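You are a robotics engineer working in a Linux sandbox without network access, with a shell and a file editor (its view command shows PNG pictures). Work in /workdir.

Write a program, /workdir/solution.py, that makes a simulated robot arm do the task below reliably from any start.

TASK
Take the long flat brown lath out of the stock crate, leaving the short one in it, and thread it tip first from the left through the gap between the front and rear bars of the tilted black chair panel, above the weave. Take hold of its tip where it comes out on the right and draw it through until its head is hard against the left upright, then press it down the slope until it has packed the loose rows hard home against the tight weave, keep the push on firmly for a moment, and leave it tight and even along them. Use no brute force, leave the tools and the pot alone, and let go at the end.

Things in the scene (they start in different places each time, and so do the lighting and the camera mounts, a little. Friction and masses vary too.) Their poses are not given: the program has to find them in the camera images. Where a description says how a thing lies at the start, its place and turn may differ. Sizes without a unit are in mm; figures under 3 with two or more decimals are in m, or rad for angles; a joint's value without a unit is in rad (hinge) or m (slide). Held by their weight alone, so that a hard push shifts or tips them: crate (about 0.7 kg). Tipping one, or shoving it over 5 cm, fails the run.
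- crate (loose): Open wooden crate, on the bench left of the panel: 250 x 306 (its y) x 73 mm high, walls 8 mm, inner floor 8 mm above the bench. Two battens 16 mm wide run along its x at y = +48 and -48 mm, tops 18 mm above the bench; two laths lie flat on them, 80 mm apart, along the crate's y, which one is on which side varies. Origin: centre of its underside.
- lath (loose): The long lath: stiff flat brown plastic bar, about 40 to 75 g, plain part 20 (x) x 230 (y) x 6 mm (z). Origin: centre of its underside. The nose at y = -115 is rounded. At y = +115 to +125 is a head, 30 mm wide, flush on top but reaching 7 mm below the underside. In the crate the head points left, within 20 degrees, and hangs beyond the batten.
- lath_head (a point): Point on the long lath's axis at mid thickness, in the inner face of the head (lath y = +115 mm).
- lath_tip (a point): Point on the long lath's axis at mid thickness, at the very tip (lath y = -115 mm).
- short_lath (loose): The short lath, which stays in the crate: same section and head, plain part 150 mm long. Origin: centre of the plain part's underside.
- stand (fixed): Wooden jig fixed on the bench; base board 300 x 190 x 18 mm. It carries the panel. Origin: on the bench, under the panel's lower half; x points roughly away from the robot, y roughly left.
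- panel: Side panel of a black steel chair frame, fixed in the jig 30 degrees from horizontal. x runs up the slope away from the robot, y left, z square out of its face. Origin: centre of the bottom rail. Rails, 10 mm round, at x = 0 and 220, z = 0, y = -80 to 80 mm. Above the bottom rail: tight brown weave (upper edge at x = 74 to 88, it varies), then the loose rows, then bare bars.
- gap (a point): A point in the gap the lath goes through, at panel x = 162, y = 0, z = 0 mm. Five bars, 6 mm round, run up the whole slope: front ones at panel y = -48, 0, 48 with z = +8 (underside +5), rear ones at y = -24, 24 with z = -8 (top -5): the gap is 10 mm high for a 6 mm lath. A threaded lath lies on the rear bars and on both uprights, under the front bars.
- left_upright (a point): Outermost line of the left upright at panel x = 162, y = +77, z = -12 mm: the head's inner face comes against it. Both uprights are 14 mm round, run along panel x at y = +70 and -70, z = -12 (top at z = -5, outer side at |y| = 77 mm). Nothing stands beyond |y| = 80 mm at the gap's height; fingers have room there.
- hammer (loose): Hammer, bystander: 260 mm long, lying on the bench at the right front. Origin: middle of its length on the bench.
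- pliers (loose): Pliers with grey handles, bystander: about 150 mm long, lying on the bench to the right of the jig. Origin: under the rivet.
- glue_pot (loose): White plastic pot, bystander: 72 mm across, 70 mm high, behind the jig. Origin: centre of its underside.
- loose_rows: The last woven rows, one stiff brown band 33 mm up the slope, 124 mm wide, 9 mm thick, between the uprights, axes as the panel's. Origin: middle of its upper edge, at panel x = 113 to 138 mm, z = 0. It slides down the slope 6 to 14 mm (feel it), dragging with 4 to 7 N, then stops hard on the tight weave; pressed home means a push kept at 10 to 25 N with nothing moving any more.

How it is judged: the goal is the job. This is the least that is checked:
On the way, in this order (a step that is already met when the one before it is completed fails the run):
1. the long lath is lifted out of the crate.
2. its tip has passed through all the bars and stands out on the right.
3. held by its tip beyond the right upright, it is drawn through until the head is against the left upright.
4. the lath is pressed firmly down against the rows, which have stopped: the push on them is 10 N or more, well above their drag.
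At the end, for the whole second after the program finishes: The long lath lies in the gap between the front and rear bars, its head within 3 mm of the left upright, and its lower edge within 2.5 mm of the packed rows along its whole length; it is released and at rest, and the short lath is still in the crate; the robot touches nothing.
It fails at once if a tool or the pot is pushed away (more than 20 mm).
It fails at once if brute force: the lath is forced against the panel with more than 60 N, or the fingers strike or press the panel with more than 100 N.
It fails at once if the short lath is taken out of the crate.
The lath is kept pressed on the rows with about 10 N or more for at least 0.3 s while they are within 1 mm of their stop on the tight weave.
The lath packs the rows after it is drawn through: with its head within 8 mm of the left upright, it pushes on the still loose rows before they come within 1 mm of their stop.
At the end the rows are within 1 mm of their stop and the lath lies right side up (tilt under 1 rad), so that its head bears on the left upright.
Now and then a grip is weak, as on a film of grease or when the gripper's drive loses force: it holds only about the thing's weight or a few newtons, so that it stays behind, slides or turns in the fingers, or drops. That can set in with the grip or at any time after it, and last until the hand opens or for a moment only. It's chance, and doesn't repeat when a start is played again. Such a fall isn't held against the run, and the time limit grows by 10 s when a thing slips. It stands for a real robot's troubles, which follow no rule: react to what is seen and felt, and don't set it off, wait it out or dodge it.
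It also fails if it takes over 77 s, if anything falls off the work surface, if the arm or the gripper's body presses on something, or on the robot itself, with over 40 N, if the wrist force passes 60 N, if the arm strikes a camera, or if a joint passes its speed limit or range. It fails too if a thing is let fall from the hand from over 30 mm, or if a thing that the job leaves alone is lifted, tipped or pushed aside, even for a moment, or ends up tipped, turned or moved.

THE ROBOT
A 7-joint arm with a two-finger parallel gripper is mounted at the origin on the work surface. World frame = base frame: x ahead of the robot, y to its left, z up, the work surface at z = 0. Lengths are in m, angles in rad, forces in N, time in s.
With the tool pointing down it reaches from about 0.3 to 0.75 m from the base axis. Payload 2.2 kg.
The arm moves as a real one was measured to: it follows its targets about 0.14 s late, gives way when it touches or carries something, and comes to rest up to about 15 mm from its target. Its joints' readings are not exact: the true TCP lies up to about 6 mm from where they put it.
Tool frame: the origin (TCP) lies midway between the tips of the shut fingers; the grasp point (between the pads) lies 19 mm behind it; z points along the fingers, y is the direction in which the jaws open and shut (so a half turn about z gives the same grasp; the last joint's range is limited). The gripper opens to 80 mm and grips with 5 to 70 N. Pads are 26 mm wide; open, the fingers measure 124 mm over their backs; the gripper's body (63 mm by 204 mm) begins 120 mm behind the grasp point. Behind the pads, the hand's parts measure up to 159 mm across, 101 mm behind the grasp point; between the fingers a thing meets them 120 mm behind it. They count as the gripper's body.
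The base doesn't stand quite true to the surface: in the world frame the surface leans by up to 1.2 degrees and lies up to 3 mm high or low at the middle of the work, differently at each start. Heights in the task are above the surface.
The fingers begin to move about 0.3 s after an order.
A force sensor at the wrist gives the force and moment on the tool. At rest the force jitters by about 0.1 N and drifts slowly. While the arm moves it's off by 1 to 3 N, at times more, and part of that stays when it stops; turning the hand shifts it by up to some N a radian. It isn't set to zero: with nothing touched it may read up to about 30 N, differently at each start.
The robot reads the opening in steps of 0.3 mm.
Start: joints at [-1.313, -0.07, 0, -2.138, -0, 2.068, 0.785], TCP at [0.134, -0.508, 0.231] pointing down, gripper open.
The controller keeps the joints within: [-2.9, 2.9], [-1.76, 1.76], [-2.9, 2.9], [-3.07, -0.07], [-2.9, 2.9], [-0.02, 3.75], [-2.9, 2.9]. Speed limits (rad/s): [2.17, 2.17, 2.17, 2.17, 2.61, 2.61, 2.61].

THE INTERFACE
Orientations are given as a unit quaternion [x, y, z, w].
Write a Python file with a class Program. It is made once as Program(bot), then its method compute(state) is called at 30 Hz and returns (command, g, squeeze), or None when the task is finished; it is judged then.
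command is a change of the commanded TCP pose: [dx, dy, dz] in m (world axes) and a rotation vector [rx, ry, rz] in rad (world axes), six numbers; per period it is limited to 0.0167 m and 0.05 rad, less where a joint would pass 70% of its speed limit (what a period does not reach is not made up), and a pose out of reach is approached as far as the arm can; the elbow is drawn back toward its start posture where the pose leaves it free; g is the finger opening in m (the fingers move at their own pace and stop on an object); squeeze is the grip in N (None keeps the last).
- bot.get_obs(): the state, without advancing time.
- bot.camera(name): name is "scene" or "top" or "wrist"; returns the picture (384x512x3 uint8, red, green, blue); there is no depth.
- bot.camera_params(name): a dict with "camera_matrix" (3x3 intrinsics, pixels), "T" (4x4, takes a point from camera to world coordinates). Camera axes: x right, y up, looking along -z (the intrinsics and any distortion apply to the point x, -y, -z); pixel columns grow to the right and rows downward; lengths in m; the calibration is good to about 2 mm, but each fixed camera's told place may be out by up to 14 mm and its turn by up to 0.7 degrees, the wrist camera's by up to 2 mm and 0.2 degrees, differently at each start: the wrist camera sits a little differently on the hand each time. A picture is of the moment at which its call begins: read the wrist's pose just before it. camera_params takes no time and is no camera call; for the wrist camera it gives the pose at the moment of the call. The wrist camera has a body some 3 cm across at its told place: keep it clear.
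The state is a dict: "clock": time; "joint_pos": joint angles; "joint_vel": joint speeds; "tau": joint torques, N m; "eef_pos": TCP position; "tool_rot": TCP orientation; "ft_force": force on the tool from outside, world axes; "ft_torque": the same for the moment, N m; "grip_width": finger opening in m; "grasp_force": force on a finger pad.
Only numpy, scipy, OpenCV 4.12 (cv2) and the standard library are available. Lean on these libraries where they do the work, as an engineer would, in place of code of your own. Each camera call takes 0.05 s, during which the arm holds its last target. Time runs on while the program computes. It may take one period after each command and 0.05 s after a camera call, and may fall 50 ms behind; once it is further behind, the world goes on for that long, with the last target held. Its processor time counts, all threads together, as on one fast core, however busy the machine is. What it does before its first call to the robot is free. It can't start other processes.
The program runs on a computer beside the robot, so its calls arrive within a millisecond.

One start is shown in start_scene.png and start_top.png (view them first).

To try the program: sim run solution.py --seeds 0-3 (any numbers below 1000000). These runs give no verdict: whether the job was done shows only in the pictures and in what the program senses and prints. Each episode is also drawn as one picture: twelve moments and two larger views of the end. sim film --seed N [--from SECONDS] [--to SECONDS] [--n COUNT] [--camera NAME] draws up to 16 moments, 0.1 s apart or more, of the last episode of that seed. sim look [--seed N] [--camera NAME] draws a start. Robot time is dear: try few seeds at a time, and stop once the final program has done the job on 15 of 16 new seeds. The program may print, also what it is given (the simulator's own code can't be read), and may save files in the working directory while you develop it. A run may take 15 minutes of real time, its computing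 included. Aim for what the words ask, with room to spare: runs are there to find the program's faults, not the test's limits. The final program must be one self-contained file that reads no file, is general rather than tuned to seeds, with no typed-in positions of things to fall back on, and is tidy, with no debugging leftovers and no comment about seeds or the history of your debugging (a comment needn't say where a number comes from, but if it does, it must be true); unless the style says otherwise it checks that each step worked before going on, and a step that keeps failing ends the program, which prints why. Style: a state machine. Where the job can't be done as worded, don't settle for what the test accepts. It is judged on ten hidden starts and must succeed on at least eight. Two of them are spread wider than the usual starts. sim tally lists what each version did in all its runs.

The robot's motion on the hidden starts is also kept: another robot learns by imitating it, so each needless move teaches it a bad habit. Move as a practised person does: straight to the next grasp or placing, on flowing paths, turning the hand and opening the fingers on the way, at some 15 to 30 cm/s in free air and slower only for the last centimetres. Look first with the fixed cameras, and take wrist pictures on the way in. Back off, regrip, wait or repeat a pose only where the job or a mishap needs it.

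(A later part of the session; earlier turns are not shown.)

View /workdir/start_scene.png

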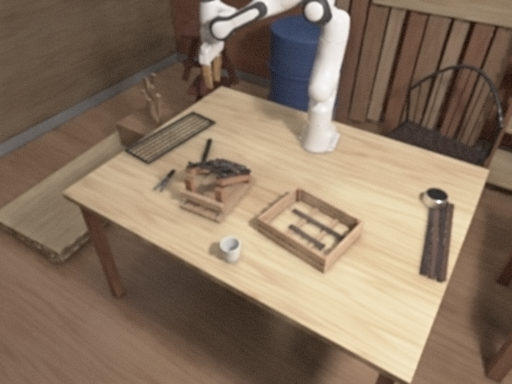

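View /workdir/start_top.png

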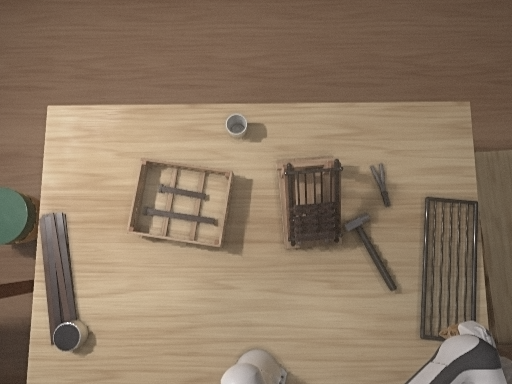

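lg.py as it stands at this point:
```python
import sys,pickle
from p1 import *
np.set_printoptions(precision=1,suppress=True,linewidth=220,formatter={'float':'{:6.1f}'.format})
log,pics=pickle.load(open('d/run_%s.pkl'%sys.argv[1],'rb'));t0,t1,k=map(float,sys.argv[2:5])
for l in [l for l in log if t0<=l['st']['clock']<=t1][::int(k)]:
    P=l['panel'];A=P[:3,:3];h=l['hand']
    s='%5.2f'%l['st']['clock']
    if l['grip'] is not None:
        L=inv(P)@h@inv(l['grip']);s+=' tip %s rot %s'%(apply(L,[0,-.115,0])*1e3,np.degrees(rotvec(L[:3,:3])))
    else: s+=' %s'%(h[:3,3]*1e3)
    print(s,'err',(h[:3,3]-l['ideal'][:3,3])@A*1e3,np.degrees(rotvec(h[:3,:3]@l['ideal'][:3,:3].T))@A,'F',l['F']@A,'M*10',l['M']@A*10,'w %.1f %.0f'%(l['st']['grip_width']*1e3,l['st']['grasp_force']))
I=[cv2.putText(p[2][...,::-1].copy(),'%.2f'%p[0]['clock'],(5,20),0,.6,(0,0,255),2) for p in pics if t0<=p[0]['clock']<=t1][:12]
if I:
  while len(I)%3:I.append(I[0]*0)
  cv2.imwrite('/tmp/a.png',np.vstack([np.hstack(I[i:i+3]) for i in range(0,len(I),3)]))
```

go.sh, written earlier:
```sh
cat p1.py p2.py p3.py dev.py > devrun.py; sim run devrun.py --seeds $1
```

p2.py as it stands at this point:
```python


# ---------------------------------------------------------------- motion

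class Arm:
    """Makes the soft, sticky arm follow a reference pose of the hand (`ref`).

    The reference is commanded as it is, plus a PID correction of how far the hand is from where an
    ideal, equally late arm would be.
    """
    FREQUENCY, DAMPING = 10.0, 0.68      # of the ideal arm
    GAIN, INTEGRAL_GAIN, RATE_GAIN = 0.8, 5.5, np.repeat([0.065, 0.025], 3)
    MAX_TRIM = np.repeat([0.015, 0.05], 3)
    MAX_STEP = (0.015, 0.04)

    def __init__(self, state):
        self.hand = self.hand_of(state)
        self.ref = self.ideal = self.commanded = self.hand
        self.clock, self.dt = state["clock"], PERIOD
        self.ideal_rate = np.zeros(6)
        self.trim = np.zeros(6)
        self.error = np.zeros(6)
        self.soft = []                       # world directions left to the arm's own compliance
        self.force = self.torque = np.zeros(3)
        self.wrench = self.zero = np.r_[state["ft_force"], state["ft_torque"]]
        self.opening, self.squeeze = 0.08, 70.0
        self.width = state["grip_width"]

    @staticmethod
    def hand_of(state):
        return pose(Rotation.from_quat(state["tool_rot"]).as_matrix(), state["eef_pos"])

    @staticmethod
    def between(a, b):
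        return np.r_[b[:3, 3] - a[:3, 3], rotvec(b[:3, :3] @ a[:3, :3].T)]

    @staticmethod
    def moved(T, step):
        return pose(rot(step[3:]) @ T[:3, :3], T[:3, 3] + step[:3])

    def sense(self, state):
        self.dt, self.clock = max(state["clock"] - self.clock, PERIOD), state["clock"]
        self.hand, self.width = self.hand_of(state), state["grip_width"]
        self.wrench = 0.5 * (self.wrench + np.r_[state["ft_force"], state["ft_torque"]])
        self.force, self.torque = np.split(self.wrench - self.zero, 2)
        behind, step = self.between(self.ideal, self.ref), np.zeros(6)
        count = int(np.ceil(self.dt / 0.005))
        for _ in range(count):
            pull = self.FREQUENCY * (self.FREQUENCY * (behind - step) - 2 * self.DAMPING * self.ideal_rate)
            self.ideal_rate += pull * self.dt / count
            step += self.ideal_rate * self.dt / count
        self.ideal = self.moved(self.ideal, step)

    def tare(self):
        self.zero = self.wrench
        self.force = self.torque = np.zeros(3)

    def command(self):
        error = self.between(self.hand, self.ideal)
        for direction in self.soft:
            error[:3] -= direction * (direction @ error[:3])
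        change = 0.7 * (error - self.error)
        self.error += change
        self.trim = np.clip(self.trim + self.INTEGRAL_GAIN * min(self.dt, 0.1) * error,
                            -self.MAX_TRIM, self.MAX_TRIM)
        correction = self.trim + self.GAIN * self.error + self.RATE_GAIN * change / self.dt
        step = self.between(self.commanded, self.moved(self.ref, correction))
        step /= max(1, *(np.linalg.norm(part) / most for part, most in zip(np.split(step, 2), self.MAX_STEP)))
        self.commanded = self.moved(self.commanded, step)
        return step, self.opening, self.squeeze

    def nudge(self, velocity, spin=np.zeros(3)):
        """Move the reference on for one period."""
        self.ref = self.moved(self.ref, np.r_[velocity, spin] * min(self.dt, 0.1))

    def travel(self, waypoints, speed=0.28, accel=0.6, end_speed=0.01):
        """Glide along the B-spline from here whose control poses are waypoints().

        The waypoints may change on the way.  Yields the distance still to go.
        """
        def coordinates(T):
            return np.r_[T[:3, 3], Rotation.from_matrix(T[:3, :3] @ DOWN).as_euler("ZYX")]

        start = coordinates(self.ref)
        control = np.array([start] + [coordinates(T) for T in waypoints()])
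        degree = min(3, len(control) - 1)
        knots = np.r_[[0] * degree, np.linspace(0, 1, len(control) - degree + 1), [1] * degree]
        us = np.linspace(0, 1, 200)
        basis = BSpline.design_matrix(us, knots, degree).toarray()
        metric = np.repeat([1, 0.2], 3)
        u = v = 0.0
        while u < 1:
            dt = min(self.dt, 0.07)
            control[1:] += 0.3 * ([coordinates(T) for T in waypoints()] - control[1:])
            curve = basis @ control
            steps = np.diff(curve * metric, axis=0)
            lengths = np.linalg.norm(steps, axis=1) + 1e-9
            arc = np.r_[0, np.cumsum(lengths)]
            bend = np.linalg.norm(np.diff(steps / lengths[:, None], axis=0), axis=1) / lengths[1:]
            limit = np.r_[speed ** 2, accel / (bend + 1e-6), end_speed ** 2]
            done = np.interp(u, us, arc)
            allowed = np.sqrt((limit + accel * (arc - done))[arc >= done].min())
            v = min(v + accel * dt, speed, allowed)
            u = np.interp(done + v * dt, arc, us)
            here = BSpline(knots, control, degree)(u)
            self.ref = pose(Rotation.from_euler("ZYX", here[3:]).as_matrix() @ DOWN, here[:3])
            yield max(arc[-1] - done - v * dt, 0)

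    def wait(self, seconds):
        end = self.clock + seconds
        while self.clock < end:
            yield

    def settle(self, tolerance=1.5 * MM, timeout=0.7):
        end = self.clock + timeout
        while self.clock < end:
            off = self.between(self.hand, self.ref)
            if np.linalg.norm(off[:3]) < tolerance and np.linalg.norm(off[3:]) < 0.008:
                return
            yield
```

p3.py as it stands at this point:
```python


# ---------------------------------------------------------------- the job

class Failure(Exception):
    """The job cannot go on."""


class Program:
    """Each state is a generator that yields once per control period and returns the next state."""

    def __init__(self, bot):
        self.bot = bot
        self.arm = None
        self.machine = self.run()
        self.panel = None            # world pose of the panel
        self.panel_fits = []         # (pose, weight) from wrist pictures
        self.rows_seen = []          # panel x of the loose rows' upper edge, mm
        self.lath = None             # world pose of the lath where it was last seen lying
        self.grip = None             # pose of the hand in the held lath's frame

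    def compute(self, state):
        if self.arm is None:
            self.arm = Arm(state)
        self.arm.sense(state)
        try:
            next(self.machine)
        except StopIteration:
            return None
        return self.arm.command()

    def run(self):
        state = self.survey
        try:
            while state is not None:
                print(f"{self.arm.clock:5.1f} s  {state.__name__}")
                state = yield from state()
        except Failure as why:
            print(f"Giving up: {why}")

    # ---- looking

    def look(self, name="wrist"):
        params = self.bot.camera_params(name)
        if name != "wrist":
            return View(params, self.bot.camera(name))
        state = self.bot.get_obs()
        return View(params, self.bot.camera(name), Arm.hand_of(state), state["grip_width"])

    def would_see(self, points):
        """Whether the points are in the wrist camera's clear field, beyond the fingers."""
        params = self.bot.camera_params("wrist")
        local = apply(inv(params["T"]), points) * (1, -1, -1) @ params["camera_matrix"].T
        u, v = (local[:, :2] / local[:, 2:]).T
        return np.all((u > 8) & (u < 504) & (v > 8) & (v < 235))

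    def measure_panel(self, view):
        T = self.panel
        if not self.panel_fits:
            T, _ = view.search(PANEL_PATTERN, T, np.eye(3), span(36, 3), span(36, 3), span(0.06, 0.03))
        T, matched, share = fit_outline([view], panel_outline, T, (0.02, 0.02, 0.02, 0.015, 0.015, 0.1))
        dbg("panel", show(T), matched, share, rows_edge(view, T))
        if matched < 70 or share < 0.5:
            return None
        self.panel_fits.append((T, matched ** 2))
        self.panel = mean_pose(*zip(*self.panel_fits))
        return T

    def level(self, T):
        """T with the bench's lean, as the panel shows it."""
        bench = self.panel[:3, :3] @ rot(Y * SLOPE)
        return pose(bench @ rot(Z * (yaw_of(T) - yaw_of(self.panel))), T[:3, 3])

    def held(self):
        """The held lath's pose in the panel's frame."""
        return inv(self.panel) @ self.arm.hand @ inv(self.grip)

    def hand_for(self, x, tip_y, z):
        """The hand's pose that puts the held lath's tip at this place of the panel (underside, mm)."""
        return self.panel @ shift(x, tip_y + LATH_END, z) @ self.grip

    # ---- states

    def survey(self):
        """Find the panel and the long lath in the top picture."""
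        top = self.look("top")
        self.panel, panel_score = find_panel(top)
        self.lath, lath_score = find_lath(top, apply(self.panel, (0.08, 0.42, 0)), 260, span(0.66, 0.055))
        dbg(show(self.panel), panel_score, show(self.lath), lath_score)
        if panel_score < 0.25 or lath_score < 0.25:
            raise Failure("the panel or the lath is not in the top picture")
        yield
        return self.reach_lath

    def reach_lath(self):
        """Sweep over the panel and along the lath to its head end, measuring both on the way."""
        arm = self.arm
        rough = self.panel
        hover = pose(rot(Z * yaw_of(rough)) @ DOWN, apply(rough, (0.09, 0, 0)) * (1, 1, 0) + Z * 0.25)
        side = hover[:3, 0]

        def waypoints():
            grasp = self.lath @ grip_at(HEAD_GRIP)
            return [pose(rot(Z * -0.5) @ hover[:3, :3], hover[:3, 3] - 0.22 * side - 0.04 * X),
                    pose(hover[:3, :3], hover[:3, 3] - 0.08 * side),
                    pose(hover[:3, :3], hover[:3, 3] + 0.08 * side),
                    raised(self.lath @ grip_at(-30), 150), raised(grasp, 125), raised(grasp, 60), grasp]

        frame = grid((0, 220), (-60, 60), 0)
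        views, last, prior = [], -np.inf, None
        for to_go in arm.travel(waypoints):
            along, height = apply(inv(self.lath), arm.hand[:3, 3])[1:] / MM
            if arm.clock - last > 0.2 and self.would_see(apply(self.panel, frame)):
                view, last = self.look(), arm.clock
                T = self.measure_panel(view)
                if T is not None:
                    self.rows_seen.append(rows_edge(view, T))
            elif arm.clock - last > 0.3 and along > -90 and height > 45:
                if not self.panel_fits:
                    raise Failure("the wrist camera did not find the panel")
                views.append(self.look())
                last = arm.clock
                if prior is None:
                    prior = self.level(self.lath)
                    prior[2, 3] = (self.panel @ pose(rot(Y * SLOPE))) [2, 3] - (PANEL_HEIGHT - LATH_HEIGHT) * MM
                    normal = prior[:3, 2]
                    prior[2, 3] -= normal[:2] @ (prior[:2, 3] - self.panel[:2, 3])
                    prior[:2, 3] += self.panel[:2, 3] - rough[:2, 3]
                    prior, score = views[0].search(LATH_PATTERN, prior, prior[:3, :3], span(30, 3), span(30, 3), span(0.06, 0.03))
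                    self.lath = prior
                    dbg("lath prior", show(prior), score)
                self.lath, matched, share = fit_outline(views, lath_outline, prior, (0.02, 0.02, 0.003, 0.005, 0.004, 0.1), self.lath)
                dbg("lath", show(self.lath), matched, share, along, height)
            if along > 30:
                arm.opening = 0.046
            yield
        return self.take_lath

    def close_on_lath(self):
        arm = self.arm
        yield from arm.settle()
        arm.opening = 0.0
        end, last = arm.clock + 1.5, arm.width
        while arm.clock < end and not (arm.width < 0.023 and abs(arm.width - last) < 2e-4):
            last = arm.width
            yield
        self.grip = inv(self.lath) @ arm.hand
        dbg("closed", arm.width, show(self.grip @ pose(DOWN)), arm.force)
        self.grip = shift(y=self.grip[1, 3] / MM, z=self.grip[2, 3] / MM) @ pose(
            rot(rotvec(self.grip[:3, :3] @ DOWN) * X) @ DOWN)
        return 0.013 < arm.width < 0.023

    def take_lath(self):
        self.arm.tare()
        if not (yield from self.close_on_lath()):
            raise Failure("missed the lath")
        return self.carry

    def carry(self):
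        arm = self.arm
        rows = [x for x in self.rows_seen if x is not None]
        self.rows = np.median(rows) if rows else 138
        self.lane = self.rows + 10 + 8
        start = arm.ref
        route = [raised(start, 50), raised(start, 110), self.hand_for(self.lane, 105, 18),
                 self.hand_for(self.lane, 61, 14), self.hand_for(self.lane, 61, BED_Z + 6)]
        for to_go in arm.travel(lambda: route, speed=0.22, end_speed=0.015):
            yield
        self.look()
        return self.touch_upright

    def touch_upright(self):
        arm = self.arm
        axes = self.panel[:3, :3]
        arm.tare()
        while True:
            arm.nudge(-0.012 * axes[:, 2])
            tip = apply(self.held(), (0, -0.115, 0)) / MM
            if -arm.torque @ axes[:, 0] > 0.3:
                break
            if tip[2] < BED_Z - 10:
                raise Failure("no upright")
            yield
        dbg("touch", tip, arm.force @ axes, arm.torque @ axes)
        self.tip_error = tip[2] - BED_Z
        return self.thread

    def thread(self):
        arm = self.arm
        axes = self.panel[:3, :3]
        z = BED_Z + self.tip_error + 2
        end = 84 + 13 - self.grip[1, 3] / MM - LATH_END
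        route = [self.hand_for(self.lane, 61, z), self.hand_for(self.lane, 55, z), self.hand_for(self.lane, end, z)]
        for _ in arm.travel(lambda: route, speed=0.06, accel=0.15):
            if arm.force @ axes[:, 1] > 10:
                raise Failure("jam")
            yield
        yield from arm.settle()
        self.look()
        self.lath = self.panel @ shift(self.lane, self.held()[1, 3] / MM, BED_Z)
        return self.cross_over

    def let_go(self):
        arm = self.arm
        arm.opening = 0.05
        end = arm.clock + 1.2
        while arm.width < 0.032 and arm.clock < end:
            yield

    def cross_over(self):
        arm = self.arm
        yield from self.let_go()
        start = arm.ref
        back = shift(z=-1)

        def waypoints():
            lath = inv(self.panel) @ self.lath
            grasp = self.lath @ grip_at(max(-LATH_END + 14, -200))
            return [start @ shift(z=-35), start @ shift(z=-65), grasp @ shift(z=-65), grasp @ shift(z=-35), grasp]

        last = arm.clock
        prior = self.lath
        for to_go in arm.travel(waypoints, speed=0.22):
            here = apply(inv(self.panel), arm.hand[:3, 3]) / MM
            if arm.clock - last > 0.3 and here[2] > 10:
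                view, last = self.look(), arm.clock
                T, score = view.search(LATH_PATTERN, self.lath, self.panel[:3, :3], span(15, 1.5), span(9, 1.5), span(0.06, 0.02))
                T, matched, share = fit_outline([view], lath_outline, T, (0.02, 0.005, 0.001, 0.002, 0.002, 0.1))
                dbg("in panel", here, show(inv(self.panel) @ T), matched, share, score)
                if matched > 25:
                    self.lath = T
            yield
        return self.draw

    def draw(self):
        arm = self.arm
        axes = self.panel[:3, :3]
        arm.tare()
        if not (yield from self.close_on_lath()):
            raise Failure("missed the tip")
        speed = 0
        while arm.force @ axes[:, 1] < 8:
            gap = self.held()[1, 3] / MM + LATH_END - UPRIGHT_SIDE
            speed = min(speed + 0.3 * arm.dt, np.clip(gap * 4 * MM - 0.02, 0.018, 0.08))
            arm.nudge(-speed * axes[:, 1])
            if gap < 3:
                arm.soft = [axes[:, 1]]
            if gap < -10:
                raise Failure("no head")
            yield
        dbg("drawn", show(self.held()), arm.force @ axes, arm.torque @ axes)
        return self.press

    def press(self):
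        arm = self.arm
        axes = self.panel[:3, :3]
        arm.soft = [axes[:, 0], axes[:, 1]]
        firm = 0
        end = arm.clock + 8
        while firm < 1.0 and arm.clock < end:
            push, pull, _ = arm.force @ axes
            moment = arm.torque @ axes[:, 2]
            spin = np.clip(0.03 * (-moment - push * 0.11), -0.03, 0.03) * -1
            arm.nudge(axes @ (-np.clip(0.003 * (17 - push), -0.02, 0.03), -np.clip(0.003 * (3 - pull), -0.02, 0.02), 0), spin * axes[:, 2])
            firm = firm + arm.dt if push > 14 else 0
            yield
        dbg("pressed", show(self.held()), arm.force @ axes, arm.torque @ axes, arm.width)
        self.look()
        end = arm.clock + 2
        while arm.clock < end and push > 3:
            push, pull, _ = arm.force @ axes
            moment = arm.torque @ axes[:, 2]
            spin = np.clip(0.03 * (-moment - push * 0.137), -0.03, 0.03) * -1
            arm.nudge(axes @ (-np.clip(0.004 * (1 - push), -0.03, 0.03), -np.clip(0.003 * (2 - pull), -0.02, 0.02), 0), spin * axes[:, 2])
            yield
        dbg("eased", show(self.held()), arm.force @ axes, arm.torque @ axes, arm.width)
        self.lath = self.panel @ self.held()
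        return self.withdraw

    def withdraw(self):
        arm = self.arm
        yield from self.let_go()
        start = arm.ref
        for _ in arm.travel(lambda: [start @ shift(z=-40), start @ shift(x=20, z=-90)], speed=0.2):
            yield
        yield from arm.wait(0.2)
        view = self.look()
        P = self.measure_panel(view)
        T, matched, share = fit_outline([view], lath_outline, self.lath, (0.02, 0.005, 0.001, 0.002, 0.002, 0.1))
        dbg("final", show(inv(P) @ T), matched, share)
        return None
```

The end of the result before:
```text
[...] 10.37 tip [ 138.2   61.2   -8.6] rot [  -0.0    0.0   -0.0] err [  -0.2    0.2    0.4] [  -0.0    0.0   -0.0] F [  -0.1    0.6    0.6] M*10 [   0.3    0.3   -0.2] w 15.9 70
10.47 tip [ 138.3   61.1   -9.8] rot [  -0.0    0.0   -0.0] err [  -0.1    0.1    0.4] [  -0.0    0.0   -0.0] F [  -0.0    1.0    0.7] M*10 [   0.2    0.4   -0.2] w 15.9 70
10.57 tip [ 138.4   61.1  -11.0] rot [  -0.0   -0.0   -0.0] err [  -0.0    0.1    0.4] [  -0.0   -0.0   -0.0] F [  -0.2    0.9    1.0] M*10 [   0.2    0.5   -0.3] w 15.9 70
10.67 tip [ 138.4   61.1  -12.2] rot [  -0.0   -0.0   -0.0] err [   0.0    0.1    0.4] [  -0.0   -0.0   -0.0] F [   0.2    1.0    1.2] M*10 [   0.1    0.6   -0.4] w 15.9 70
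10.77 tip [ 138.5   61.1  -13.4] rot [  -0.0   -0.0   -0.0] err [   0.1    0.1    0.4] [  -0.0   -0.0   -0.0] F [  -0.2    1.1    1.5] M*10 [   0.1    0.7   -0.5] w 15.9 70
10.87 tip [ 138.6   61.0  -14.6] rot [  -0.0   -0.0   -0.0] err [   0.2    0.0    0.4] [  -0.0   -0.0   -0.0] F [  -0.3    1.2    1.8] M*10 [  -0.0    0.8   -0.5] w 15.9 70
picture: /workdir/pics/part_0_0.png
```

```bash
cd /workdir; python3 - <<'E'
s=open('p2.py').read()
s=s.replace("accel=0.6, end_speed=0.01","accel=0.5, start_speed=0.0, end_speed=0.01").replace("u = v = 0.0","u, v = 0.0, start_speed")
open('p2.py','w').write(s)
s=open('p3.py').read()
a=s.index('        route = [raised(start, 50)');b=s.index('        for _ in arm.travel(lambda: route, speed=0.06')
s=s[:a]+'''        route = [raised(start, 50), raised(start, 110), self.hand_for(self.lane, 125, 18), self.hand_for(self.lane, 88, 5, 2)]
        for to_go in arm.travel(lambda: route, speed=0.24, end_speed=0.05):
            yield
        return self.thread

    def thread(self):
        arm = self.arm
        axes = self.panel[:3, :3]
        arm.tare()
        end = 84 + 13 - self.grip[1, 3] / MM - LATH_END
        route = [self.hand_for(self.lane, y, z, dip) for y, z, dip in
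                 ((76, 1, 3), (64, -4, 3), (52, -4, 3), (10, -4, 2), (-50, -4, 0), (end, -4, 0))]
'''+s[b:]
s=s.replace("speed=0.06, accel=0.15","speed=0.08, accel=0.15, start_speed=0.05")
s=s.replace('''z):
        """The hand's pose that puts the held lath's tip at this place of the panel (underside, mm)."""
        return self.panel @ shift(x, tip_y + LATH_END, z) @ self.grip''','''z, dip=0):
        """The hand's pose that holds the lath along the panel's y with its underside at z.

        The tip is `dip` lower than the hand.  All in mm.
        """
        along = self.grip[1, 3] / MM
        return (self.panel @ shift(x, tip_y + LATH_END + along, z) @ pose(rot(X * dip / (LATH_END + along)))
                @ shift(y=-along) @ self.grip)''')
s=s.replace("yield from arm.settle()\n        arm.opening = 0.0","arm.opening = 0.0")
open('p3.py','w').write(s)
E
sh go.sh 0
```

```text
seed 0: ran (26.27 s)
  peaks (forces smoothed over 0.04 s; joint_speed as a share of its limit): {'wrist_N': 16.35, 'joint_speed': 0.45}
  printed:
      0.0 s  survey
       0.00 [ 449.02 -167.93   79.  ] [-11.17 -30.     0.  ] 0.6866 [584.34 230.8   18.  ] [2.29 0.   0.  ] 0.6237
      0.1 s  reach_lath
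       2.92 panel [ 445.82 -171.59   79.59] [-11.75 -29.46   0.4 ] 213 0.895 120.5
       4.43 lath prior [581.38 221.14  20.57] [2.3  0.44 0.46] 0.7876
       4.43 lath [580.73 221.58  20.72] [2.01 0.45 0.47] 76 0.9268 -89.197 163.1914
       4.75 lath [580.7  222.49  23.42] [1.98 0.45 0.42] 166 0.9274 -2.6688 141.1425
       5.07 lath [580.74 222.4   24.33] [1.98 0.45 0.42] 256 0.9275 61.1114 118.5562
       5.38 lath [580.8  222.24  24.83] [1.95 0.51 0.5 ] 336 0.9008 94.2878 78.8248
      6.0 s  take_lath
       6.73 closed 0.0159 [ 0.65 98.45 -7.34] [-0.14  0.01 -0.01] [-0.23 -0.13  0.31]
      6.7 s  carry
      8.7 s  thread
     11.7 s  cross_over
       12.72 in panel [140.85  96.36  10.39] [132.99  -1.08  -5.31] [ 0.13  0.   -0.01] 38 0.5507 0.6582
       13.03 in panel [136.65  73.26  47.82] [132.55  -1.63  -5.54] [-0.02  0.   -0.02] 55 0.618 0.5307
       13.35 in panel [130.74   7.01  53.29] [132.56  -0.42  -6.88] [ 0.02  0.01 -0.02] 61 0.6289 0.6195
       13.67 in panel [131.48 -49.8   56.32] [132.51  -5.83  -7.  ] [ 0.02  0.01 -0.03] 48 0.5854 0.5518
       13.98 in panel [132.48 -93.81  34.8 ] [126.67 -14.46  -6.99] [ 4.62  0.01 -0.03] 22 0.3143 0.6649
     14.4 s  draw
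       15.20 closed 0.0148 [   3.43 -102.16   -6.49] [ 0.01 -0.27  0.09] [-0.44  0.14  0.67]
       17.37 drawn [131.77 -44.71  -5.95] [0.25 0.16 0.27] [0.85 8.   0.16] [ 2.32 -0.27 -0.22]
     17.4 s  press
       21.20 pressed [107.53 -43.41  -4.41] [ 3.42 -0.37 -0.16] [16.07  3.15 -0.85] [ 0.82 -4.77 -0.69] 0.0145
       23.22 eased [109.67 -43.77  -5.94] [ 5.74  0.18 -0.04] [3.78 1.64 1.12] [ 0.43 -1.17 -0.36] 0.0145
     23.2 s  withdraw
       24.92 panel [ 447.58 -169.86   81.16] [-11.77 -29.41   0.97] 151 0.8678 130.5
       24.92 final [107.52 -45.65  -6.04] [ 7.64  0.21 -0.6 ] 13 0.1831
    d/run_bd6d.pkl
seed 0 drawn, picture: /workdir/pics/film_17_0.png
1 run
```

```bash
cd /workdir; python3 lg.py bd6d 8.5 30 5
```

View /tmp/a.png

```text
 8.50 tip [ 134.4  113.3   10.8] rot [   0.6    1.5    0.5] err [  -1.8   -1.0    0.9] [  -0.1    0.0   -0.0] F [  -0.6   -0.4   -0.2] M*10 [  -0.2   11.3    0.6] w 15.9 70
 8.67 tip [ 136.4   96.1    6.7] rot [   0.4    0.3   -0.0] err [  -1.3   -1.2    0.4] [  -0.0    0.0   -0.1] F [  -0.7   -0.8   -0.9] M*10 [  -0.4   12.0    0.5] w 15.9 70
 8.83 tip [ 136.4   86.0    3.4] rot [   0.5   -0.1   -0.4] err [  -0.8   -0.3    0.8] [  -0.0   -0.0   -0.4] F [   0.0    0.5   -0.0] M*10 [   0.2    0.1   -0.0] w 15.9 70
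 9.00 tip [ 135.7   77.4    0.2] rot [   0.7   -0.2   -0.7] err [  -0.4    1.2    1.8] [  -0.0   -0.2   -0.6] F [  -0.0    0.7    0.7] M*10 [   0.9    0.3    0.1] w 15.9 70
 9.17 tip [ 138.6   62.9   -3.4] rot [   0.6   -0.3   -0.1] err [   0.3   -1.3    1.6] [  -0.2   -0.3   -0.1] F [   0.1    0.5    0.2] M*10 [   0.5    0.2    0.2] w 15.9 70
 9.33 tip [ 139.0   50.5   -6.8] rot [   0.7   -0.1    0.0] err [   0.3   -0.7   -0.1] [  -0.1   -0.1    0.0] F [   0.1    0.7    0.2] M*10 [   0.2    0.3    0.1] w 15.9 70
 9.50 tip [ 139.5   38.9   -9.0] rot [   0.7    0.0    0.1] err [   0.6    1.1   -2.1] [   0.0    0.0    0.1] F [   0.0    1.2    0.8] M*10 [   0.5    0.2    0.1] w 15.9 70
 9.67 tip [ 139.4   25.0   -7.8] rot [   0.6    0.0    0.0] err [   0.8    0.5   -1.5] [   0.0    0.0    0.0] F [   0.5    0.7    0.9] M*10 [   0.4    0.2    0.1] w 15.9 70
 9.83 tip [ 138.6   10.8   -6.1] rot [   0.5    0.0   -0.0] err [   0.1   -0.3   -0.2] [  -0.0    0.0   -0.0] F [   0.2    0.9    0.7] M*10 [   0.3    0.1    0.1] w 15.9 70
10.00 tip [ 138.2   -2.5   -5.8] rot [   0.4    0.1   -0.0] err [  -0.3   -0.3   -0.2] [   0.0    0.1   -0.0] F [  -0.5    0.9    0.2] M*10 [   0.5    0.3    0.1] w 15.9 70
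10.17 tip [ 138.3  -15.7   -5.6] rot [   0.3    0.1   -0.0] err [  -0.2   -0.1   -0.3] [   0.0    0.1   -0.0] F [  -0.1    1.1   -0.0] M*10 [   0.7    0.1    0.0] w 15.9 70
10.33 tip [ 138.3  -29.0   -5.1] rot [   0.3    0.1   -0.0] err [  -0.1   -0.2   -0.2] [   0.0    0.1   -0.0] F [   0.1    0.7    0.1] M*10 [   0.7    0.2    0.0] w 15.9 70
10.50 tip [ 138.3  -42.3   -4.8] rot [   0.2    0.1   -0.0] err [  -0.1   -0.1   -0.0] [   0.0    0.1   -0.0] F [   0.3    0.8    0.3] M*10 [   0.8    0.2   -0.1] w 15.9 70
10.67 tip [ 138.3  -55.6   -4.5] rot [   0.1    0.1   -0.0] err [  -0.1   -0.1    0.0] [   0.0    0.1   -0.0] F [   0.7    0.4    0.3] M*10 [   0.7    0.0    0.0] w 15.9 70
10.83 tip [ 138.3  -69.0   -4.4] rot [   0.1    0.0   -0.0] err [  -0.1   -0.1    0.0] [   0.1    0.0   -0.0] F [  -0.1    0.4    0.3] M*10 [   0.8    0.3   -0.0] w 15.9 70
11.00 tip [ 138.3  -82.0   -4.2] rot [   0.1    0.0   -0.0] err [  -0.1   -0.2    0.0] [   0.0    0.0   -0.0] F [   0.1    0.6   -0.2] M*10 [   0.8    0.2    0.1] w 15.9 70
11.17 tip [ 138.3  -93.6   -4.1] rot [   0.0    0.0   -0.0] err [  -0.2   -0.4    0.1] [   0.0    0.0   -0.0] F [  -0.3    0.4    0.2] M*10 [   0.6    0.2   -0.0] w 15.9 70
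11.33 tip [ 138.3 -102.8   -4.0] rot [   0.0    0.0   -0.0] err [  -0.2   -0.4    0.1] [   0.0    0.0   -0.0] F [  -0.3    0.4    0.3] M*10 [   0.7    0.3   -0.0] w 15.9 70
11.50 tip [ 138.4 -110.0   -3.9] rot [   0.0    0.0   -0.0] err [  -0.1   -0.6    0.1] [  -0.0    0.0   -0.0] F [  -0.3    0.5   -0.2] M*10 [   0.7    0.3   -0.0] w 15.9 70
11.67 tip [ 138.4 -114.9   -3.9] rot [  -0.0    0.0   -0.0] err [  -0.1   -0.8    0.0] [  -0.0    0.0   -0.0] F [   0.1    0.3    0.5] M*10 [   0.6    0.2    0.0] w 15.9 70
11.88 tip [ 138.5 -116.9   -4.0] rot [   0.0    0.0    0.0] err [  -0.1   -0.2    0.0] [   0.0    0.0    0.0] F [   0.2    0.5    0.1] M*10 [   0.7    0.1   -0.1] w 15.9 70
12.05 tip [ 138.5 -116.5   -4.1] rot [   0.0    0.0    0.0] err [  -0.1    0.2    0.0] [   0.0    0.0    0.0] F [   0.1    0.7   -0.1] M*10 [   0.9    0.1   -0.1] w 15.9 70
12.22 tip [ 138.9 -116.4   -3.9] rot [   0.0   -0.1    0.0] err [   0.4    0.0    0.3] [   0.0   -0.1    0.0] F [   0.3    0.7    0.4] M*10 [   0.4   -0.4    0.2] w 28.4 0
12.38 tip [ 139.2 -116.4   -3.7] rot [   0.1   -0.1    0.0] err [   0.7    0.1    0.1] [   0.1   -0.1    0.0] F [   0.2    0.9    0.6] M*10 [   0.4   -0.4    0.1] w 45.2 0
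12.55 tip [ 140.1 -116.2   -0.2] rot [   0.1   -0.3   -0.0] err [   1.8    0.3   -3.2] [   0.1   -0.3   -0.0] F [   0.3    0.9    0.1] M*10 [   0.4   -0.7    0.1] w 50.0 0
12.72 tip [ 141.3 -117.1   17.0] rot [   0.2    0.0    0.1] err [   2.3    0.9   -4.3] [   0.2    0.0    0.1] F [  -0.0    0.7   -0.3] M*10 [   0.8   -0.3    0.2] w 50.0 0
12.93 tip [ 139.7 -126.5   48.5] rot [   0.1   -0.3   -0.3] err [   2.3    2.4    4.2] [   0.1   -0.3   -0.3] F [   0.6    1.4    1.5] M*10 [   1.8   -1.0    0.1] w 50.0 0
13.15 tip [ 135.2 -163.3   60.6] rot [  -0.6   -0.0    0.1] err [  -2.5   -3.0    2.3] [  -0.6   -0.0    0.0] F [   0.5    1.0    0.9] M*10 [   1.0   -0.6    0.2] w 50.0 0
13.32 tip [ 131.5 -198.8   61.9] rot [  -0.4    0.1    0.0] err [  -4.9   -3.6    1.0] [  -0.4    0.1   -0.0] F [   0.2    0.7    0.6] M*10 [   0.8   -0.5    0.1] w 50.0 0
13.53 tip [ 130.2 -239.1   63.6] rot [   0.1   -0.1   -0.2] err [  -3.9    2.0    5.0] [   0.1   -0.1   -0.2] F [   0.0    1.5    0.7] M*10 [   0.8   -0.5    0.2] w 50.0 0
13.75 tip [ 130.9 -279.9   58.5] rot [   0.5   -0.4   -0.0] err [  -2.6    1.5    7.2] [   0.5   -0.4   -0.1] F [   0.1    0.2    1.2] M*10 [  -0.3   -0.4    0.3] w 50.0 0
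13.92 tip [ 130.7 -300.2   47.1] rot [   0.4   -0.2   -0.2] err [  -1.4    3.9    4.3] [   0.4   -0.2   -0.2] F [  -0.2    0.1    1.2] M*10 [   0.4   -0.3    0.2] w 50.0 0
14.13 tip [ 134.3 -317.3   25.6] rot [  -0.1    0.2    0.2] err [   1.0    2.0    1.4] [  -0.1    0.2    0.2] F [   0.6    0.2    1.3] M*10 [  -0.4   -0.9    0.1] w 50.0 0
14.30 tip [ 133.8 -318.7    5.3] rot [   0.1    0.4    0.3] err [   0.0    2.3   -1.4] [   0.1    0.4    0.3] F [   0.2    0.6    0.6] M*10 [   0.5   -0.6    0.2] w 50.0 0
14.47 tip [ 132.9 -321.2   -6.1] rot [  -0.2    0.5    0.2] err [  -0.3   -0.8   -3.8] [  -0.2    0.5    0.1] F [   0.2    0.1    0.2] M*10 [  -0.0   -0.2   -0.1] w 50.0 0
14.63 tip [ 133.0 -321.6   -8.6] rot [  -0.2    0.4    0.1] err [  -0.0   -1.4   -4.0] [  -0.2    0.4    0.1] F [  -0.1    0.3    0.7] M*10 [   0.3    0.0   -0.1] w 50.0 0
14.80 tip [ 132.7 -322.8   -8.6] rot [  -0.2    0.2   -0.0] err [   0.2   -2.6   -4.6] [  -0.2    0.2   -0.1] F [  -0.1    0.2    0.7] M*10 [   0.1    0.1   -0.1] w 46.6 0
14.97 tip [ 134.3 -321.7   -8.3] rot [  -0.1    0.0   -0.1] err [   2.0   -1.4   -4.1] [  -0.1   -0.0   -0.1] F [  -0.2    0.3    0.6] M*10 [   0.3    0.1   -0.1] w 31.0 0
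15.13 tip [ 136.1 -321.5   -6.7] rot [   0.0   -0.3   -0.1] err [   4.1   -1.2   -1.9] [   0.1   -0.3   -0.2] F [  -0.3    0.3    1.0] M*10 [  -0.1    0.6    0.1] w 15.1 70
15.30 tip [ 135.1 -120.9   -6.4] rot [  -0.0   -0.2    0.3] err [   2.5   -1.0   -0.9] [   0.1   -0.2    0.3] F [   0.4    0.2    0.4] M*10 [  -0.0   -1.0   -0.9] w 14.8 70
15.47 tip [ 134.5 -122.8   -5.3] rot [  -0.1   -0.2    0.2] err [   1.9    1.3    0.1] [   0.0   -0.2    0.2] F [   0.6    1.3    0.3] M*10 [   2.3   -1.5   -1.1] w 14.8 70
15.63 tip [ 131.3 -133.0   -3.7] rot [  -0.4   -0.2   -0.5] err [  -1.1    1.9    1.7] [  -0.3   -0.2   -0.6] F [   2.2    1.8    0.1] M*10 [   4.1   -6.2   -1.8] w 14.8 70
15.80 tip [ 131.7 -142.8   -0.9] rot [   0.1   -0.2   -0.3] err [  -0.8    3.9    4.6] [   0.2   -0.2   -0.3] F [   2.5    3.4   -1.6] M*10 [   9.3   -7.9   -1.7] w 14.8 70
15.97 tip [ 132.0 -148.6   -1.5] rot [   0.4   -0.1   -0.1] err [  -0.5    4.8    4.0] [   0.5   -0.1   -0.2] F [   1.7    2.6   -0.5] M*10 [   4.3   -4.8   -1.8] w 14.8 70
16.13 tip [ 132.0 -156.9   -2.7] rot [  -0.0   -0.1   -0.2] err [  -0.5   -0.5    2.8] [   0.1   -0.1   -0.3] F [   1.6    1.2    0.5] M*10 [   2.3   -4.7   -1.7] w 14.8 70
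16.30 tip [ 132.2 -159.1   -4.8] rot [  -0.1   -0.0   -0.1] err [  -0.4   -0.0    0.6] [   0.0   -0.0   -0.1] F [   1.3    2.1    0.5] M*10 [   6.0   -3.8   -1.8] w 14.8 70
16.47 tip [ 132.2 -159.1   -6.0] rot [   0.0    0.1    0.1] err [  -0.4    2.9   -0.5] [   0.1    0.0    0.0] F [   0.9    2.9    0.7] M*10 [   8.1   -3.1   -2.0] w 14.8 70
16.63 tip [ 132.2 -159.2   -6.2] rot [   0.1    0.1    0.2] err [  -0.3    5.8   -0.7] [   0.2    0.1    0.1] F [   1.0    4.1    0.5] M*10 [  11.2   -2.9   -2.1] w 14.8 70
16.80 tip [ 132.3 -159.4   -6.3] rot [   0.1    0.1    0.3] err [  -0.3    8.7   -0.8] [   0.2    0.1    0.3] F [   0.9    5.2    0.3] M*10 [  14.2   -2.8   -2.3] w 14.8 70
16.97 tip [ 132.3 -159.5   -6.3] rot [   0.2    0.1    0.4] err [  -0.3   11.6   -0.8] [   0.3    0.1    0.4] F [   0.9    6.0    0.2] M*10 [  17.0   -2.9   -2.4] w 14.8 70
17.13 tip [ 132.4 -159.6   -6.4] rot [   0.2    0.1    0.5] err [  -0.3   14.5   -0.9] [   0.3    0.1    0.4] F [   1.1    7.1    0.3] M*10 [  20.0   -3.0   -2.5] w 14.8 70
17.30 tip [ 132.3 -159.7   -6.5] rot [   0.3    0.1    0.3] err [  -0.3   17.4   -0.9] [   0.4    0.1    0.3] F [   0.9    7.7    0.2] M*10 [  22.2   -2.7   -2.3] w 14.8 70
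17.47 tip [ 132.2 -159.7   -6.6] rot [   0.3    0.1    0.2] err [   0.2   19.7   -1.0] [   0.4    0.1    0.2] F [   0.9    7.9    0.2] M*10 [  23.5   -2.9   -2.1] w 14.8 70
17.63 tip [ 132.7 -159.7   -6.6] rot [   0.2    0.0    0.2] err [   4.3   18.7   -1.1] [   0.3    0.0    0.2] F [   0.4    8.1   -0.2] M*10 [  23.6   -2.1   -1.9] w 14.8 70
17.80 tip [ 132.0 -159.7   -7.1] rot [  -0.2   -0.1    0.1] err [   8.8   16.1   -1.7] [  -0.1   -0.1    0.1] F [   1.8    8.2    1.1] M*10 [  23.1   -6.1   -2.2] w 14.8 70
17.97 tip [ 131.6 -159.6   -7.3] rot [  -0.3   -0.1    0.1] err [  13.6   13.4   -1.9] [  -0.2   -0.2    0.1] F [   3.3    8.1    1.9] M*10 [  23.0   -9.7   -2.2] w 14.8 70
18.13 tip [ 129.6 -159.6   -7.2] rot [  -0.3   -0.1   -0.1] err [  16.6   10.8   -1.8] [  -0.2   -0.1   -0.0] F [   4.3    7.5    1.0] M*10 [  21.6  -12.4   -2.7] w 14.8 70
18.30 tip [ 126.0 -159.4   -6.8] rot [  -0.4    0.0   -0.2] err [  18.0    8.7   -1.4] [  -0.3    0.0   -0.2] F [   5.3    6.5   -0.4] M*10 [  19.4  -14.9   -3.7] w 14.8 70
18.47 tip [ 122.3 -159.0   -6.0] rot [  -0.4   -0.0   -0.7] err [  19.5    7.2   -0.6] [  -0.2   -0.0   -0.7] F [   5.6    6.0   -0.5] M*10 [  17.6  -16.3   -4.3] w 14.8 70
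18.63 tip [ 119.1 -158.6   -5.2] rot [  -0.3   -0.1   -0.4] err [  21.2    6.0    0.2] [  -0.2   -0.2   -0.5] F [   6.0    6.0   -0.6] M*10 [  16.9  -18.4   -5.5] w 14.8 70
18.80 tip [ 116.0 -158.4   -4.8] rot [  -0.3   -0.2   -0.2] err [  23.0    4.9    0.6] [  -0.1   -0.2   -0.4] F [   6.5    5.7   -0.2] M*10 [  15.9  -19.5   -6.1] w 14.8 70
18.97 tip [ 114.7 -158.2   -4.4] rot [  -0.3   -0.3    0.0] err [  26.7    3.7    1.0] [  -0.2   -0.3   -0.2] F [   8.5    4.9   -1.2] M*10 [  14.1  -25.3   -6.1] w 14.8 70
19.13 tip [ 114.5 -158.2   -4.4] rot [  -0.3   -0.3    0.2] err [  31.0    2.6    1.0] [  -0.2   -0.4   -0.1] F [  10.0    4.6   -1.5] M*10 [  13.5  -28.9   -6.4] w 14.8 70
19.30 tip [ 114.4 -158.2   -4.5] rot [  -0.3   -0.3    0.3] err [  34.6    1.8    0.9] [  -0.2   -0.3   -0.1] F [  10.8    4.6   -1.4] M*10 [  13.1  -32.0   -6.5] w 14.8 70
19.47 tip [ 114.2 -158.3   -4.5] rot [  -0.3   -0.3    0.6] err [  37.5    1.0    0.9] [  -0.2   -0.3    0.1] F [  11.2    4.5    0.1] M*10 [  13.0  -32.8   -4.5] w 14.8 70
19.63 tip [ 114.1 -158.3   -4.0] rot [  -0.3   -0.4    0.9] err [  40.3    0.2    1.4] [  -0.2   -0.4    0.1] F [  12.4    4.6   -0.3] M*10 [  12.2  -35.7   -4.3] w 14.8 70
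19.80 tip [ 114.0 -158.2   -4.1] rot [  -0.3   -0.4    0.9] err [  42.7   -0.5    1.3] [  -0.2   -0.4   -0.1] F [  13.0    4.4   -0.3] M*10 [  11.2  -37.4   -4.6] w 14.8 70
19.97 tip [ 114.0 -158.2   -4.1] rot [  -0.3   -0.4    1.1] err [  44.8   -1.2    1.3] [  -0.1   -0.4   -0.2] F [  13.4    3.9   -0.3] M*10 [  10.5  -39.0   -4.7] w 14.8 71
20.13 tip [ 114.0 -158.2   -4.1] rot [  -0.3   -0.3    1.3] err [  46.6   -1.7    1.3] [  -0.1   -0.4   -0.2] F [  13.8    3.8   -0.2] M*10 [  10.0  -40.3   -5.1] w 14.8 71
20.30 tip [ 114.1 -158.2   -4.1] rot [  -0.3   -0.3    1.7] err [  48.2   -2.1    1.3] [  -0.1   -0.3   -0.1] F [  14.3    3.6   -0.3] M*10 [   9.6  -41.8   -5.5] w 14.5 71
20.47 tip [ 114.1 -158.2   -4.1] rot [  -0.2   -0.3    2.1] err [  49.6   -2.4    1.3] [  -0.1   -0.3   -0.0] F [  14.9    3.4   -0.5] M*10 [   9.7  -43.4   -5.9] w 14.5 71
20.63 tip [ 114.2 -158.2   -4.1] rot [  -0.2   -0.3    2.4] err [  50.8   -2.6    1.3] [  -0.1   -0.3    0.0] F [  15.4    3.5   -0.8] M*10 [   9.7  -44.8   -6.4] w 14.5 71
20.80 tip [ 114.3 -158.1   -4.1] rot [  -0.2   -0.3    2.7] err [  51.7   -2.8    1.3] [  -0.1   -0.4    0.0] F [  15.6    3.5   -0.6] M*10 [   9.6  -45.8   -6.8] w 14.5 71
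20.97 tip [ 114.3 -158.2   -4.1] rot [  -0.2   -0.4    3.1] err [  52.4   -3.1    1.3] [  -0.0   -0.4    0.1] F [  15.7    3.2   -1.1] M*10 [   8.8  -46.8   -6.5] w 14.5 71
21.13 tip [ 114.4 -158.2   -4.1] rot [  -0.2   -0.4    3.3] err [  53.0   -3.3    1.3] [  -0.0   -0.4    0.0] F [  16.0    3.2   -1.0] M*10 [   8.3  -47.5   -6.8] w 14.5 71
21.35 tip [ 114.4 -158.1   -4.1] rot [  -0.1   -0.4    3.5] err [  52.6   -3.5    1.3] [  -0.0   -0.4   -0.1] F [  15.9    2.7   -0.8] M*10 [   6.8  -47.5   -7.0] w 14.5 71
21.52 tip [ 114.5 -158.0   -4.1] rot [  -0.1   -0.4    3.6] err [  48.2   -3.8    1.3] [   0.0   -0.4   -0.4] F [  15.6    1.6   -0.5] M*10 [   3.4  -46.3   -7.2] w 14.5 71
21.68 tip [ 114.9 -158.1   -4.2] rot [  -0.2   -0.3    4.0] err [  43.1   -3.9    1.3] [  -0.0   -0.3   -0.2] F [  13.9    1.8   -0.3] M*10 [   3.8  -41.4   -7.3] w 14.5 72
21.85 tip [ 115.2 -158.1   -4.6] rot [  -0.2   -0.2    4.5] err [  38.2   -3.8    0.8] [  -0.1   -0.2    0.0] F [  12.5    2.2    1.2] M*10 [   4.7  -36.1   -7.2] w 14.5 72
22.02 tip [ 115.6 -158.1   -4.9] rot [  -0.1   -0.0    5.0] err [  33.5   -3.8    0.5] [   0.0   -0.0    0.3] F [  10.6    2.1    2.1] M*10 [   5.0  -31.3   -7.6] w 14.5 72
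22.18 tip [ 115.6 -158.5   -6.0] rot [  -0.0    0.2    5.4] err [  28.3   -4.1   -0.5] [   0.1    0.2    0.4] F [   9.1    1.6    1.0] M*10 [   4.0  -27.1   -7.4] w 14.5 72
22.35 tip [ 115.9 -158.6   -7.0] rot [  -0.0    0.3    5.4] err [  23.6   -4.1   -1.6] [   0.1    0.3    0.2] F [   7.9    2.0    1.2] M*10 [   4.6  -23.8   -7.2] w 14.5 72
22.52 tip [ 117.5 -158.5   -6.7] rot [  -0.0    0.3    5.5] err [  20.4   -3.9   -1.2] [   0.1    0.3    0.2] F [   6.9    1.9    1.3] M*10 [   4.5  -20.6   -6.3] w 14.5 71
22.68 tip [ 118.6 -158.4   -6.4] rot [  -0.0    0.3    5.6] err [  17.4   -3.8   -1.0] [   0.1    0.3    0.2] F [   5.9    1.5    1.1] M*10 [   4.3  -17.8   -5.5] w 14.5 71
22.85 tip [ 119.5 -158.3   -6.2] rot [  -0.0    0.2    5.6] err [  14.8   -3.5   -0.8] [   0.1    0.2    0.2] F [   5.2    1.9    0.9] M*10 [   4.5  -15.5   -4.7] w 14.5 71
23.02 tip [ 120.4 -158.3   -6.0] rot [  -0.0    0.2    5.7] err [  12.7   -3.3   -0.6] [   0.1    0.2    0.2] F [   4.6    1.6    1.2] M*10 [   4.2  -13.7   -4.2] w 14.5 71
23.18 tip [ 121.0 -158.2   -5.9] rot [  -0.0    0.2    5.7] err [  10.9   -3.2   -0.4] [   0.1    0.2    0.1] F [   3.9    1.5    1.1] M*10 [   4.3  -11.9   -3.6] w 14.5 71
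23.35 tip [ 121.4 -158.2   -5.8] rot [  -0.0    0.2    5.7] err [   9.5   -2.9   -0.4] [   0.1    0.2    0.1] F [   3.6    1.7    1.1] M*10 [   4.1  -11.0   -3.4] w 14.5 70
23.52 tip [ 121.4 -158.2   -5.8] rot [  -0.0    0.1    5.7] err [   9.2   -2.9   -0.3] [   0.1    0.1    0.1] F [   3.4    1.8    1.1] M*10 [   4.3  -10.7   -3.4] w 14.5 70
23.68 tip [ 119.7 -159.8   -6.5] rot [  -0.1    0.3    5.5] err [   7.6   -4.5   -1.0] [   0.0    0.3   -0.1] F [   0.1    0.5    1.3] M*10 [   0.7   -1.2   -0.4] w 27.0 0
23.85 tip [ 116.4 -162.8   -7.8] rot [  -0.1    0.5    5.4] err [   4.4   -7.5   -2.8] [  -0.0    0.5   -0.3] F [   0.1    0.5    0.5] M*10 [   0.4    0.1   -0.2] w 43.5 0
24.02 tip [ 116.1 -165.7   -6.1] rot [  -0.2    0.4    5.5] err [   4.1  -10.7   -8.2] [  -0.1    0.4   -0.2] F [  -0.1    0.5   -0.2] M*10 [   0.1   -0.0   -0.1] w 49.7 0
24.18 tip [ 119.7 -166.3   11.3] rot [   0.1    0.1    6.3] err [   7.8  -13.4  -10.3] [   0.2    0.1    0.6] F [  -0.1    0.4   -0.6] M*10 [   0.1    0.2   -0.0] w 50.0 0
24.35 tip [ 124.9 -163.4   47.1] rot [   0.1   -0.3    6.0] err [  13.6  -15.7   -0.2] [   0.2   -0.3    0.3] F [   0.6   -0.1    1.5] M*10 [  -0.4   -0.4   -0.1] w 50.0 0
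24.52 tip [ 124.4 -154.2   72.2] rot [  -0.0   -0.3    5.8] err [  13.7  -12.5    4.5] [   0.1   -0.3    0.2] F [   0.2    0.0    1.8] M*10 [   0.6   -0.2   -0.1] w 50.0 0
24.68 tip [ 120.0 -148.7   82.3] rot [  -0.1    0.0    5.7] err [   9.7  -11.5    2.1] [   0.0    0.0    0.0] F [  -0.1    0.7    1.4] M*10 [   0.5    0.2   -0.1] w 50.0 0
24.85 tip [ 117.4 -147.1   86.0] rot [  -0.2    0.1    5.7] err [   7.3  -11.9    1.1] [  -0.1    0.1    0.0] F [  -0.1    0.5    0.9] M*10 [   0.5    0.1   -0.2] w 50.0 0
```

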